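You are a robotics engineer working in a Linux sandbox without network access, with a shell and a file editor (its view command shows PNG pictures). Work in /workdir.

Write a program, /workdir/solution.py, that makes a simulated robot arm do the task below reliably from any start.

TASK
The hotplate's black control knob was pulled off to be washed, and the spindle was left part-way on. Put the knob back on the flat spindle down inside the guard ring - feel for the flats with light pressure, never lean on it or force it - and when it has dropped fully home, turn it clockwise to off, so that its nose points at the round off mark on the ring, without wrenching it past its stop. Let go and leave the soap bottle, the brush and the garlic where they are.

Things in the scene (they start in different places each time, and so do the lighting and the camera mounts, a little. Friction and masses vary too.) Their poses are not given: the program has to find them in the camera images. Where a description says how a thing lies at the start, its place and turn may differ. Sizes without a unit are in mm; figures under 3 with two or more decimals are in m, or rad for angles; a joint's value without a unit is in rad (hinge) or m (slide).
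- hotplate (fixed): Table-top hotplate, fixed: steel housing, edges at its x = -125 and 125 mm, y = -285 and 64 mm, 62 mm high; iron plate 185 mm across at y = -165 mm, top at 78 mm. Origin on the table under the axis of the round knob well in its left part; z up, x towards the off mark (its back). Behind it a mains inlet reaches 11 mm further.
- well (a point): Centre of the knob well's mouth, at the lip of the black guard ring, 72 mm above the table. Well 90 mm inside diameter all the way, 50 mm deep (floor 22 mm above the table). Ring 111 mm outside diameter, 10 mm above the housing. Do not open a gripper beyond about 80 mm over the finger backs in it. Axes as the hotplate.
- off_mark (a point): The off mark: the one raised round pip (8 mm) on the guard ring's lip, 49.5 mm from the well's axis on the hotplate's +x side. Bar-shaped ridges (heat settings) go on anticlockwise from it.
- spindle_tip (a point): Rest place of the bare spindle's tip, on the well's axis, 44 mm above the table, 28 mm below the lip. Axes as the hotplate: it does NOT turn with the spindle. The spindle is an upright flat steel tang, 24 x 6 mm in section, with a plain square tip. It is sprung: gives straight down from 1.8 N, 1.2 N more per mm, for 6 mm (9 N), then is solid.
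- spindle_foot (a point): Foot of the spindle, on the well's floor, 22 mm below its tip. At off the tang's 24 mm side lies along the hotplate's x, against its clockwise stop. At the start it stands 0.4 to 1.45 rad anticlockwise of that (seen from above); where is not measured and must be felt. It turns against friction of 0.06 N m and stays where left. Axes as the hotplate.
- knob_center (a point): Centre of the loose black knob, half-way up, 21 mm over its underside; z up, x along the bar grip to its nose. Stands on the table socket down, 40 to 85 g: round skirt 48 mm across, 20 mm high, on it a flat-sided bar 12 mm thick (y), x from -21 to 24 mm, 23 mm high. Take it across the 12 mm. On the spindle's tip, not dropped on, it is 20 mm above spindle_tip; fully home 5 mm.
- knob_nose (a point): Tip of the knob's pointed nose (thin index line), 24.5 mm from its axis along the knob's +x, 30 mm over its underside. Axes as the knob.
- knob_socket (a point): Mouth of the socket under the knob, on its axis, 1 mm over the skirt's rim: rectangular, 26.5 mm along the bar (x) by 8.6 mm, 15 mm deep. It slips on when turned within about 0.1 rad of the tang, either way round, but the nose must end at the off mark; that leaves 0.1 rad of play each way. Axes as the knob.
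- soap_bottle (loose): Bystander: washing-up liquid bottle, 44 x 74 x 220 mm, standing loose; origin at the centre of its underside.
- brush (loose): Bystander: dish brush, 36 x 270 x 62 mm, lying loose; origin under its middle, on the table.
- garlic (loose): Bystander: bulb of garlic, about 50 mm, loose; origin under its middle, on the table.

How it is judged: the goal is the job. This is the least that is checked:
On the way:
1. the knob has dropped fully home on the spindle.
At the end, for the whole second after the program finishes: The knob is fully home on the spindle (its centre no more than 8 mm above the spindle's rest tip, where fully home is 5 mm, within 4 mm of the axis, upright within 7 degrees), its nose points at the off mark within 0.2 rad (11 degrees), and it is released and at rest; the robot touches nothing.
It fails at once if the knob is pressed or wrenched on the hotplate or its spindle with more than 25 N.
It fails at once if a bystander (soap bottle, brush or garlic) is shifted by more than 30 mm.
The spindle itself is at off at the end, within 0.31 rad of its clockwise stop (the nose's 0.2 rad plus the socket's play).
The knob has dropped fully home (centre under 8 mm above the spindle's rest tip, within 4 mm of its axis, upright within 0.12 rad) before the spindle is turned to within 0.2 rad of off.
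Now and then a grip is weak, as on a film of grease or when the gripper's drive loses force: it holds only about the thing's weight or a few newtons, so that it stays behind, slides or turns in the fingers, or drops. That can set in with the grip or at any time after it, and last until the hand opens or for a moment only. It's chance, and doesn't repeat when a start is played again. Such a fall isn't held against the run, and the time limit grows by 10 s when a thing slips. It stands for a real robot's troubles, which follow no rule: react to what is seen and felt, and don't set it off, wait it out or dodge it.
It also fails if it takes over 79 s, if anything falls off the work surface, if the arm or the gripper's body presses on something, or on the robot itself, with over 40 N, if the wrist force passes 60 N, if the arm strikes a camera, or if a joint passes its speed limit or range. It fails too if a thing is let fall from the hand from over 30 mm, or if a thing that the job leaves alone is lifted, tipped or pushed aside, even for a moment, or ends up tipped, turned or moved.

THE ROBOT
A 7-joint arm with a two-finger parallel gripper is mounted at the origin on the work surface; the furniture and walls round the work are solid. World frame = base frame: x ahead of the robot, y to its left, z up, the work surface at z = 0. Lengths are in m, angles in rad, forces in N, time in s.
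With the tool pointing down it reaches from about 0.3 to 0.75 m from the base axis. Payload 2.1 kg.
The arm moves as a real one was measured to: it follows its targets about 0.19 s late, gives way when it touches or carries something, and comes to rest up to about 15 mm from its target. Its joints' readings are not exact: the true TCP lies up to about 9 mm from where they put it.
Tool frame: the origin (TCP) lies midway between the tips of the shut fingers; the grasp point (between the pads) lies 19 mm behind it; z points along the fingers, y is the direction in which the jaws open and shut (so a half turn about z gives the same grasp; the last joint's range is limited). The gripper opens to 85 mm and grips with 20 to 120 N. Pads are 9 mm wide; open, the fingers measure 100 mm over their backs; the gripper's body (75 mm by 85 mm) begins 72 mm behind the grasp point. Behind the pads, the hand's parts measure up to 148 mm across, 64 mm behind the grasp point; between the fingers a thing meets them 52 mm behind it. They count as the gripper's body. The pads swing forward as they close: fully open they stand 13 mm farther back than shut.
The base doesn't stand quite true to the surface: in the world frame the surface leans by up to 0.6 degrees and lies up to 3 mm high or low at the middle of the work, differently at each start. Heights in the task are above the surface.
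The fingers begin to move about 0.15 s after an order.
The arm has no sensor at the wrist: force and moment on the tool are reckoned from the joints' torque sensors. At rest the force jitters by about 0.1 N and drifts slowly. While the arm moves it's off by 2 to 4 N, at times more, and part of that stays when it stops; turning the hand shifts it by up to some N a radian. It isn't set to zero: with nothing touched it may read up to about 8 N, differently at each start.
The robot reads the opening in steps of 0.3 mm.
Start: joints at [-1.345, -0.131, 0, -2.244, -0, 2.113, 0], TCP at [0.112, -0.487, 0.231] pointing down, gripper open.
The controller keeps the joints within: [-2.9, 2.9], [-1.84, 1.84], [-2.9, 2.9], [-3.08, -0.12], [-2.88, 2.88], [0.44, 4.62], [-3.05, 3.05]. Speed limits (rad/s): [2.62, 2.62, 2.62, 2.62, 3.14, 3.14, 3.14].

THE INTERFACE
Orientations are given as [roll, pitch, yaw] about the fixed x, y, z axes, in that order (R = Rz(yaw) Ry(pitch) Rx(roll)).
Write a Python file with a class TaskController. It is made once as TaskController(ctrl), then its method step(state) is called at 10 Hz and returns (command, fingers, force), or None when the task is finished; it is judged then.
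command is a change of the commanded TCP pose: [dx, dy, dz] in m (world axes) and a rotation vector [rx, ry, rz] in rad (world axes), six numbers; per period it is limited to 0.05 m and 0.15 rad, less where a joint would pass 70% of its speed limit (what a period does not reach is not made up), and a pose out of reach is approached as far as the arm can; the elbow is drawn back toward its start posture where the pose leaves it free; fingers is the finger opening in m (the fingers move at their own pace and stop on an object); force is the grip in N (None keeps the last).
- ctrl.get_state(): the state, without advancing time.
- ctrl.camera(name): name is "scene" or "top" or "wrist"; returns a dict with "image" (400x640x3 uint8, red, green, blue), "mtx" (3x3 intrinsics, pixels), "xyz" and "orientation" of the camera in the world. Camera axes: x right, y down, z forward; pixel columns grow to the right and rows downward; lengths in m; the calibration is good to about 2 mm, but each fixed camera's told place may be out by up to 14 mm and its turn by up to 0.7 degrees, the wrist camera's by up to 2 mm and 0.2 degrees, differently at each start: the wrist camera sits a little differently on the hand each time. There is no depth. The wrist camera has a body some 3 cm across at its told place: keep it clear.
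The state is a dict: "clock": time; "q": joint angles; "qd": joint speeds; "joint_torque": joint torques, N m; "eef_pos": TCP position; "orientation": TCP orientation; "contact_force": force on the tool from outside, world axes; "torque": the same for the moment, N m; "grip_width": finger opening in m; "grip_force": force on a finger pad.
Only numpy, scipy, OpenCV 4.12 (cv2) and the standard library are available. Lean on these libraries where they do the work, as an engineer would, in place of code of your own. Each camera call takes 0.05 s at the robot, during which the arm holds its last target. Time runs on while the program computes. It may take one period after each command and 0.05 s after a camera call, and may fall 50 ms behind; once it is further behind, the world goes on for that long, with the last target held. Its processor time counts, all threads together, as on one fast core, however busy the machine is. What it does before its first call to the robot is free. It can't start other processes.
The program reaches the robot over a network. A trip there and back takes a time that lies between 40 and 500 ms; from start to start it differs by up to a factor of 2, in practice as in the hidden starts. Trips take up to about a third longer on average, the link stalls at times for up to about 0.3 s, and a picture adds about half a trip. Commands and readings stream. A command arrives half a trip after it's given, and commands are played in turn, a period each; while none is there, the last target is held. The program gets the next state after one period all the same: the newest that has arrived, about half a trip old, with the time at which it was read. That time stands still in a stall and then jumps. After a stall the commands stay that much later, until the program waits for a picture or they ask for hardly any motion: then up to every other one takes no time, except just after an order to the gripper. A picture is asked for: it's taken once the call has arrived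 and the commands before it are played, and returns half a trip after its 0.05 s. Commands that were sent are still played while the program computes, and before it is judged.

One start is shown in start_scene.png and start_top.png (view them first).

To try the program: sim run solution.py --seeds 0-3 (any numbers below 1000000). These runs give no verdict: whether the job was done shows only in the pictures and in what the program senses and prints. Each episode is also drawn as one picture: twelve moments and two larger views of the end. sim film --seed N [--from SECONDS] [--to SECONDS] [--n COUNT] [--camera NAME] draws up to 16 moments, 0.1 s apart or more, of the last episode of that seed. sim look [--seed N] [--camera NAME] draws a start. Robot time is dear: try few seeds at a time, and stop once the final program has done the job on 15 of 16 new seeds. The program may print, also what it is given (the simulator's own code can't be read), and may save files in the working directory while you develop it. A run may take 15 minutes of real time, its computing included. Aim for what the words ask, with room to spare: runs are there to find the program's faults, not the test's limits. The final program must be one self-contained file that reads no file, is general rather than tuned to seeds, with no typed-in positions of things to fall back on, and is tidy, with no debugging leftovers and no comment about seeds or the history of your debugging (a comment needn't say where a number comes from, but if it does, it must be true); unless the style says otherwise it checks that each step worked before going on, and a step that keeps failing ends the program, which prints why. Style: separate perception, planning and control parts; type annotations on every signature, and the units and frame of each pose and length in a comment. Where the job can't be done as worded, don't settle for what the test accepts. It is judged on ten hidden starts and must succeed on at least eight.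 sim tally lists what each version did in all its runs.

View /workdir/start_scene.png

View /workdir/start_top.png

```bash
cd /workdir; ls -la; sim --help; sim run --help; sim film --help; sim look --help; nproc; python3 -V
```

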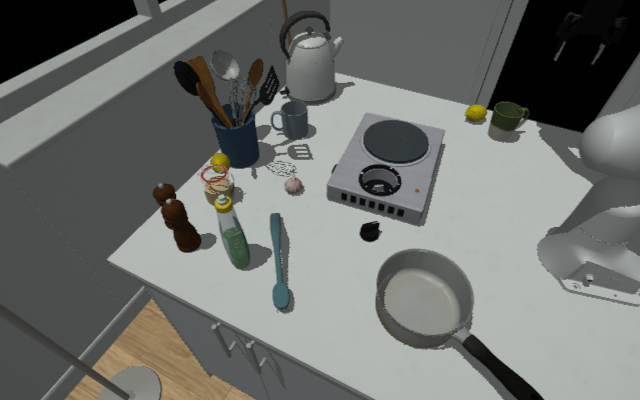

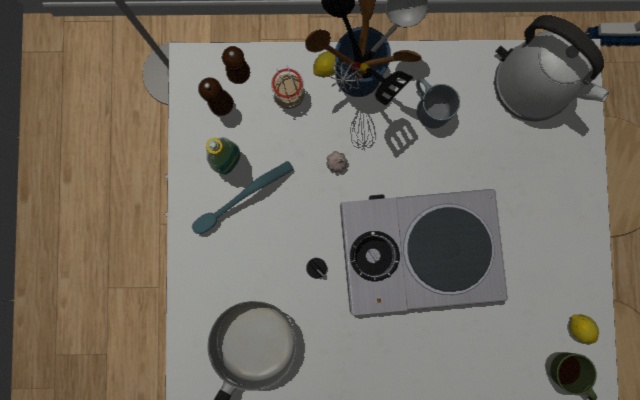

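```text
total 620
drwxr-xr-x  3 agent agent   4096 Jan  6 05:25 .
drwxr-xr-x 23 root  root    4096 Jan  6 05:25 ..
drwxr-xr-x  2 agent agent   4096 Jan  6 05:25 pics
-rw-r--r--  1 agent agent 283562 Jan  1  1970 start_scene.png
-rw-r--r--  1 agent agent 333904 Jan  1  1970 start_top.png
usage: sim [-h] {run,look,film,tally} ...

positional arguments:
  {run,look,film,tally}

options:
  -h, --help            show this help message and exit
usage: sim run [-h] [--seeds SEEDS] [--film] program

positional arguments:
  program

options:
  -h, --help     show this help message and exit
  --seeds SEEDS
  --film
usage: sim film [-h] [--seed SEED] [--from START] [--to STOP] [--n N]
                [--camera CAMERA]

options:
  -h, --help       show this help message and exit
  --seed SEED
  --from START
  --to STOP
  --n N
  --camera CAMERA
usage: sim look [-h] [--seed SEED] [--camera CAMERA]

options:
  -h, --help       show this help message and exit
  --seed SEED
  --camera CAMERA
4
Python 3.13.15
```

```bash
cd /workdir; for s in 1 2 3 4 5 6; do sim look --seed $s --camera top; done; sim look --seed 1 --camera wrist; sim look --seed 1; ls pics; sim tally
```

```text
picture: /workdir/pics/look_1.png
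picture: /workdir/pics/look_2.png
picture: /workdir/pics/look_3.png
picture: /workdir/pics/look_4.png
picture: /workdir/pics/look_5.png
picture: /workdir/pics/look_6.png
picture: /workdir/pics/look_7.png
picture: /workdir/pics/look_8.png
look_1.png
look_2.png
look_3.png
look_4.png
look_5.png
look_6.png
look_7.png
look_8.png
no runs yet
```

```bash
cd /workdir; python3 -c "
import cv2,numpy as np
I=[cv2.imread(f'pics/look_{i}.png') for i in range(1,9)]
print([i.shape for i in I])
I=[cv2.resize(i,(640,400)) for i in I]
cv2.imwrite('m.png',np.vstack([np.hstack(I[i:i+2]) for i in (0,2,4,6)]))"
```

View /workdir/m.png

```text
[(400, 640, 3), (400, 640, 3), (400, 640, 3), (400, 640, 3), (400, 640, 3), (400, 640, 3), (400, 640, 3), (400, 640, 3)]
```

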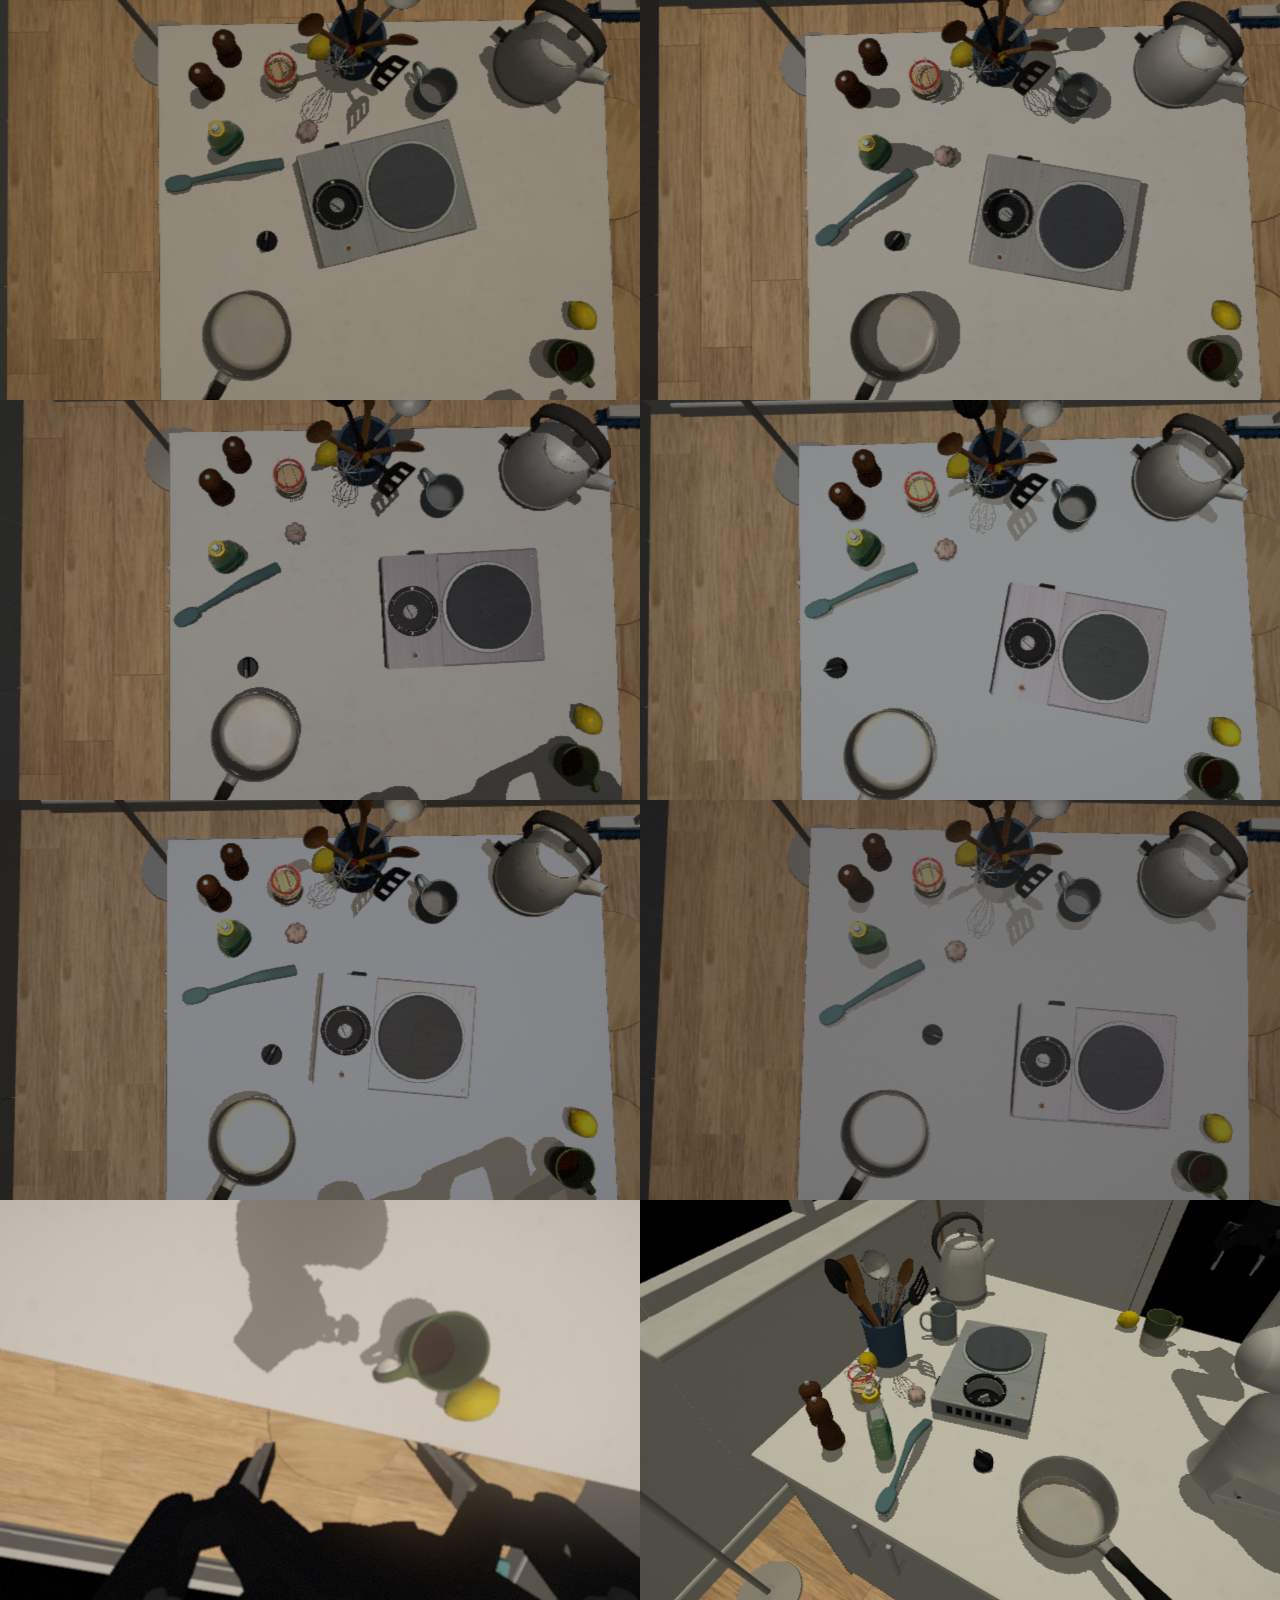

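```bash
cd /workdir; mkdir -p d; cat > p0.py <<'E'
import numpy as np, pickle, time
class TaskController:
    def __init__(s, ctrl):
        s.c=ctrl; s.n=0
    def step(s, st):
        if s.n==0:
            print(st)
            D={}
            for k in ('top','scene','wrist'):
                D[k]=s.c.camera(k); print(k,{a:b for a,b in D[k].items() if a!='image'}, s.c.get_state()['clock'])
            D['st']=st
            import os
            pickle.dump(D,open('d/p0_%d.pkl'%len(os.listdir('d')),'wb'))
        s.n+=1
        print(st['clock'],st['eef_pos'],st['contact_force'])
        if s.n>5: return None
        return np.zeros(6),0.085,20
E
sim run p0.py --seeds 1; ls d
```

```text
seed 1: ran (2.42 s)
  peaks (forces smoothed over 0.04 s; joint_speed as a share of its limit): {'wrist_N': 0.05, 'joint_speed': 0.0}
  printed:
    {'clock': 0.0, 'q': array([-1.34499866e+00, -1.30021398e-01,  1.49975198e-06, -2.24553858e+00,
            2.20641911e-06,  2.11276408e+00, -3.55761185e-06]), 'qd': array([-1.72666786e-03,  7.27215286e-05,  2.00554800e-03,  1.62369911e-03,
            1.03721737e-03,  1.61179652e-03,  1.20330888e-03]), 'joint_torque': array([  0.62619142, -27.55726615,   0.56267793,  23.18293001,
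             0.75110258,   2.20142893,   0.09953147]), 'eef_pos': array([ 0.11176058, -0.48651318,  0.22994117]), 'orientation': array([-3.14159095e+00,  2.75310750e-03, -1.34499476e+00]), 'contact_force': array([-0.0265355 , -3.75372235, -1.1943651 ]), 'torque': array([ 0.00072722, -0.01141624,  0.01542639]), 'grip_force': 0.0, 'grip_width': 0.085424}
    top {'mtx': array([[606.26720327,   0.        , 318.68274439],
           [  0.        , 606.26720327, 202.49970866],
           [  0.        ,   0.        ,   1.        ]]), 'xyz': array([0.5181575 , 0.14140749, 1.37708369]), 'orientation': array([-3.10915556e+00, -1.22126335e-03, -1.58980578e+00])} 0.15
    scene {'mtx': array([[369.62172472,   0.        , 317.89733637],
           [  0.        , 369.62172472, 199.34826794],
           [  0.        ,   0.        ,   1.        ]]), 'xyz': array([0.32341816, 0.67571362, 0.74039689]), 'orientation': array([-2.41600593e+00, -1.11131461e-03, -2.63659142e+00])} 0.3333
    wrist {'mtx': array([[282.42804812,   0.        , 318.27117262],
           [  0.        , 282.42804812, 198.17861752],
           [  0.        ,   0.        ,   1.        ]]), 'xyz': array([ 0.07774016, -0.41846335,  0.40230163]), 'orientation': array([ 2.88185112e+00, -2.49114149e-04,  2.26806959e-01])} 0.525
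    0.0 [ 0.11176058 -0.48651318  0.22994117] [-0.0265355  -3.75372235 -1.1943651 ]
    0.625 [ 0.1117514  -0.48651715  0.22994963] [ 0.07246462 -3.52561942 -1.28739359]
    0.725 [ 0.11177157 -0.48651438  0.22995376] [-0.12881069 -3.66864938 -1.46425155]
    0.825 [ 0.11176694 -0.48651853  0.22994946] [-0.20717699 -3.57694612 -1.31475748]
    0.925 [ 0.11176136 -0.4865128   0.22994167] [-0.25791032 -3.4161486  -1.14118451]
    1.0167 [ 0.11176041 -0.48652101  0.22994858] [-0.20641202 -3.42051827 -1.05459272]
seed 1 drawn, picture: /workdir/pics/film_1_1.png
1 run
p0_0.pkl
```

```bash
cd /workdir; cat > a0.py <<'E'
import numpy as np,pickle,cv2
from scipy.spatial.transform import Rotation as Ro
D=pickle.load(open('d/p0_0.pkl','rb'))
R=Ro.from_euler('xyz',D['st']['orientation']).as_matrix()
w=D['wrist'];Rc=Ro.from_euler('xyz',w['orientation']).as_matrix()
print(R.T@(w['xyz']-D['st']['eef_pos']));print(R.T@Rc); print(R)
def bp(c,u,v,z):
    r=Ro.from_euler('xyz',c['orientation']).as_matrix()@np.linalg.solve(c['mtx'],[u,v,1]);return c['xyz']+r*(z-c['xyz'][2])/r[2]
for n,p in dict(well=(338,205,.072),plate=(411,185,.078),knob=(267,241,.02),pan=(247,335,.05),soap=(222,135,.1),kn2=(196,268,.02),w2=(412,211,.07),w3=(405,260,.07),crock=(360,50,.2),whisk=(348,75,.3),spat=(390,75,.3)).items(): print(n,bp(D['top'],*p))
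cv2.imwrite('m.png',cv2.resize(D['top']['image'][150:280,240:440,::-1],None,fx=6,fy=6,interpolation=cv2.INTER_CUBIC))
E
python3 a0.py
```

View /workdir/m.png

View /workdir/pics/film_1_1.png

```text
[-0.07441338  0.017921   -0.17215628]
[[-1.00607242e-03  9.65745224e-01  2.59490174e-01]
 [-9.99999464e-01 -9.08127625e-04 -4.97328905e-04]
 [-2.44642820e-04 -2.59490535e-01  9.65745620e-01]]
[[ 2.23886806e-01 -9.74614960e-01 -6.14726780e-04]
 [-9.74611265e-01 -2.23887650e-01  2.68359752e-03]
 [-2.75310402e-03 -1.70243201e-06 -9.99996210e-01]]
well [0.554292   0.09751748 0.072     ]
plate [ 0.59408714 -0.05979904  0.078     ]
knob [0.47827533 0.25602792 0.02      ]
pan [0.27593423 0.30028406 0.05      ]
soap [0.70623654 0.34077442 0.1       ]
kn2 [0.42114896 0.41537736 0.02      ]
w2 [ 0.53837782 -0.06184999  0.07      ]
w3 [ 0.43329386 -0.04426436  0.07      ]
crock [0.85358713 0.05264982 0.2       ]
whisk [0.78036333 0.08262419 0.3       ]
spat [0.77895665 0.00745319 0.3       ]
```

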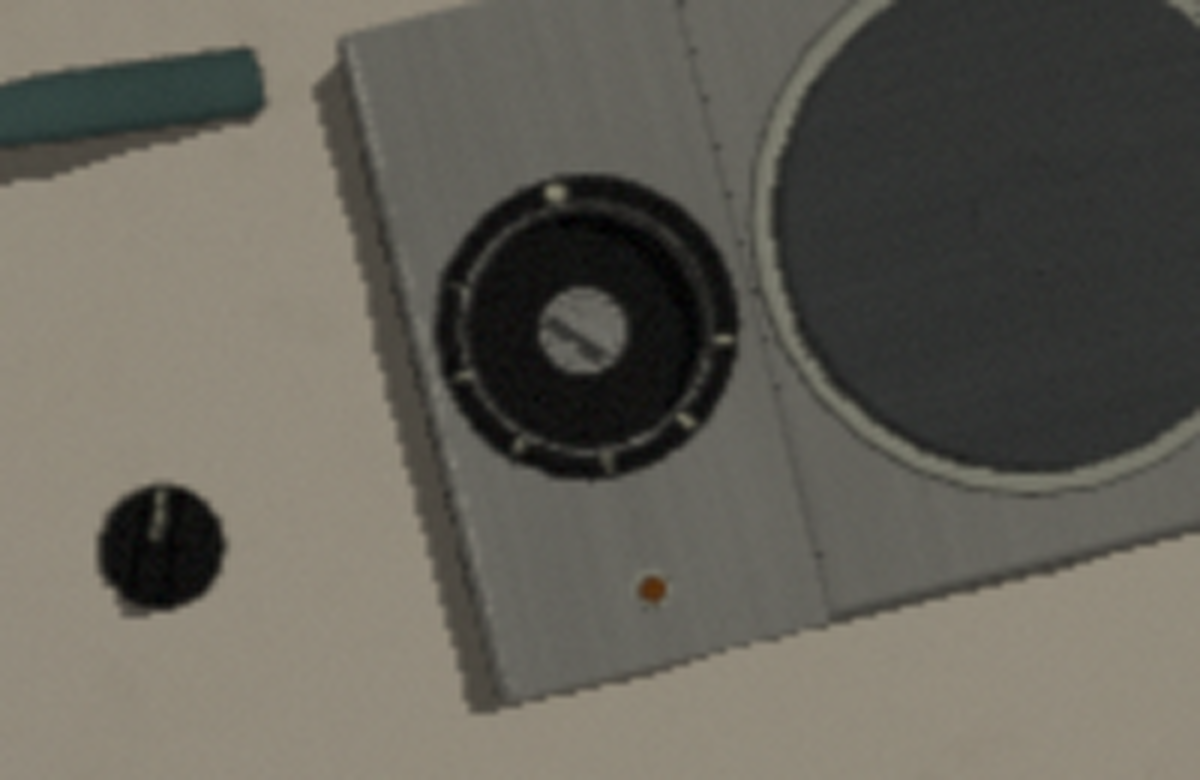

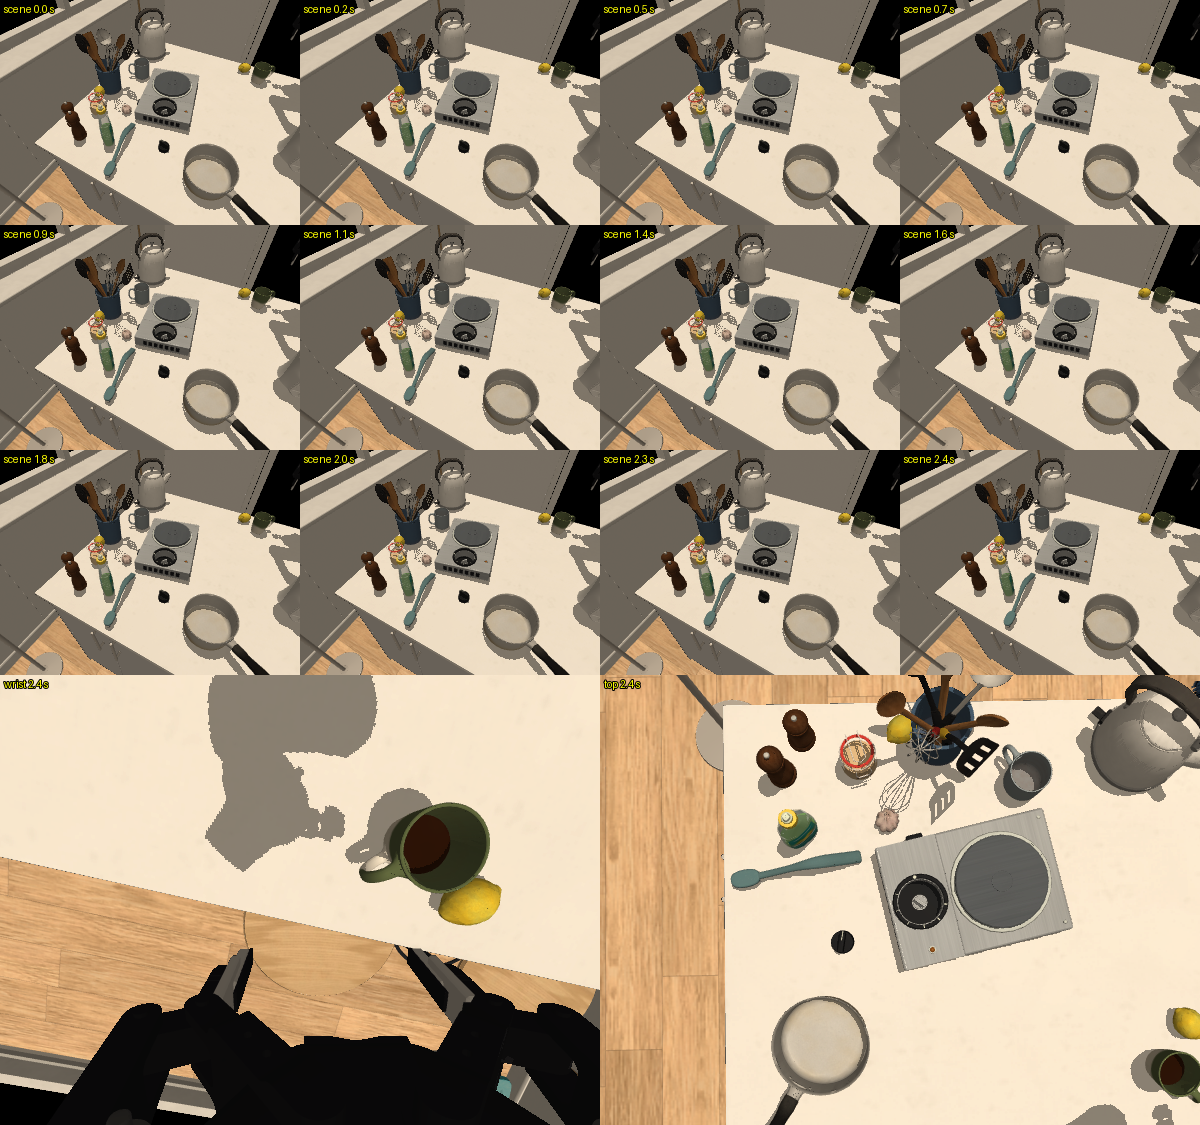

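```bash
cd /workdir; for s in 7 8 9 10 11 12 13 14 15 16 17 18; do sim look --seed $s --camera top >/dev/null; done;  python3 -c "
import cv2,numpy as np
I=[cv2.imread(f'pics/look_{i}.png')[60:400,140:600] for i in range(9,21)]
cv2.imwrite('m.png',np.vstack([np.hstack(I[i:i+3]) for i in (0,3,6,9)]))"
```

View /workdir/m.png

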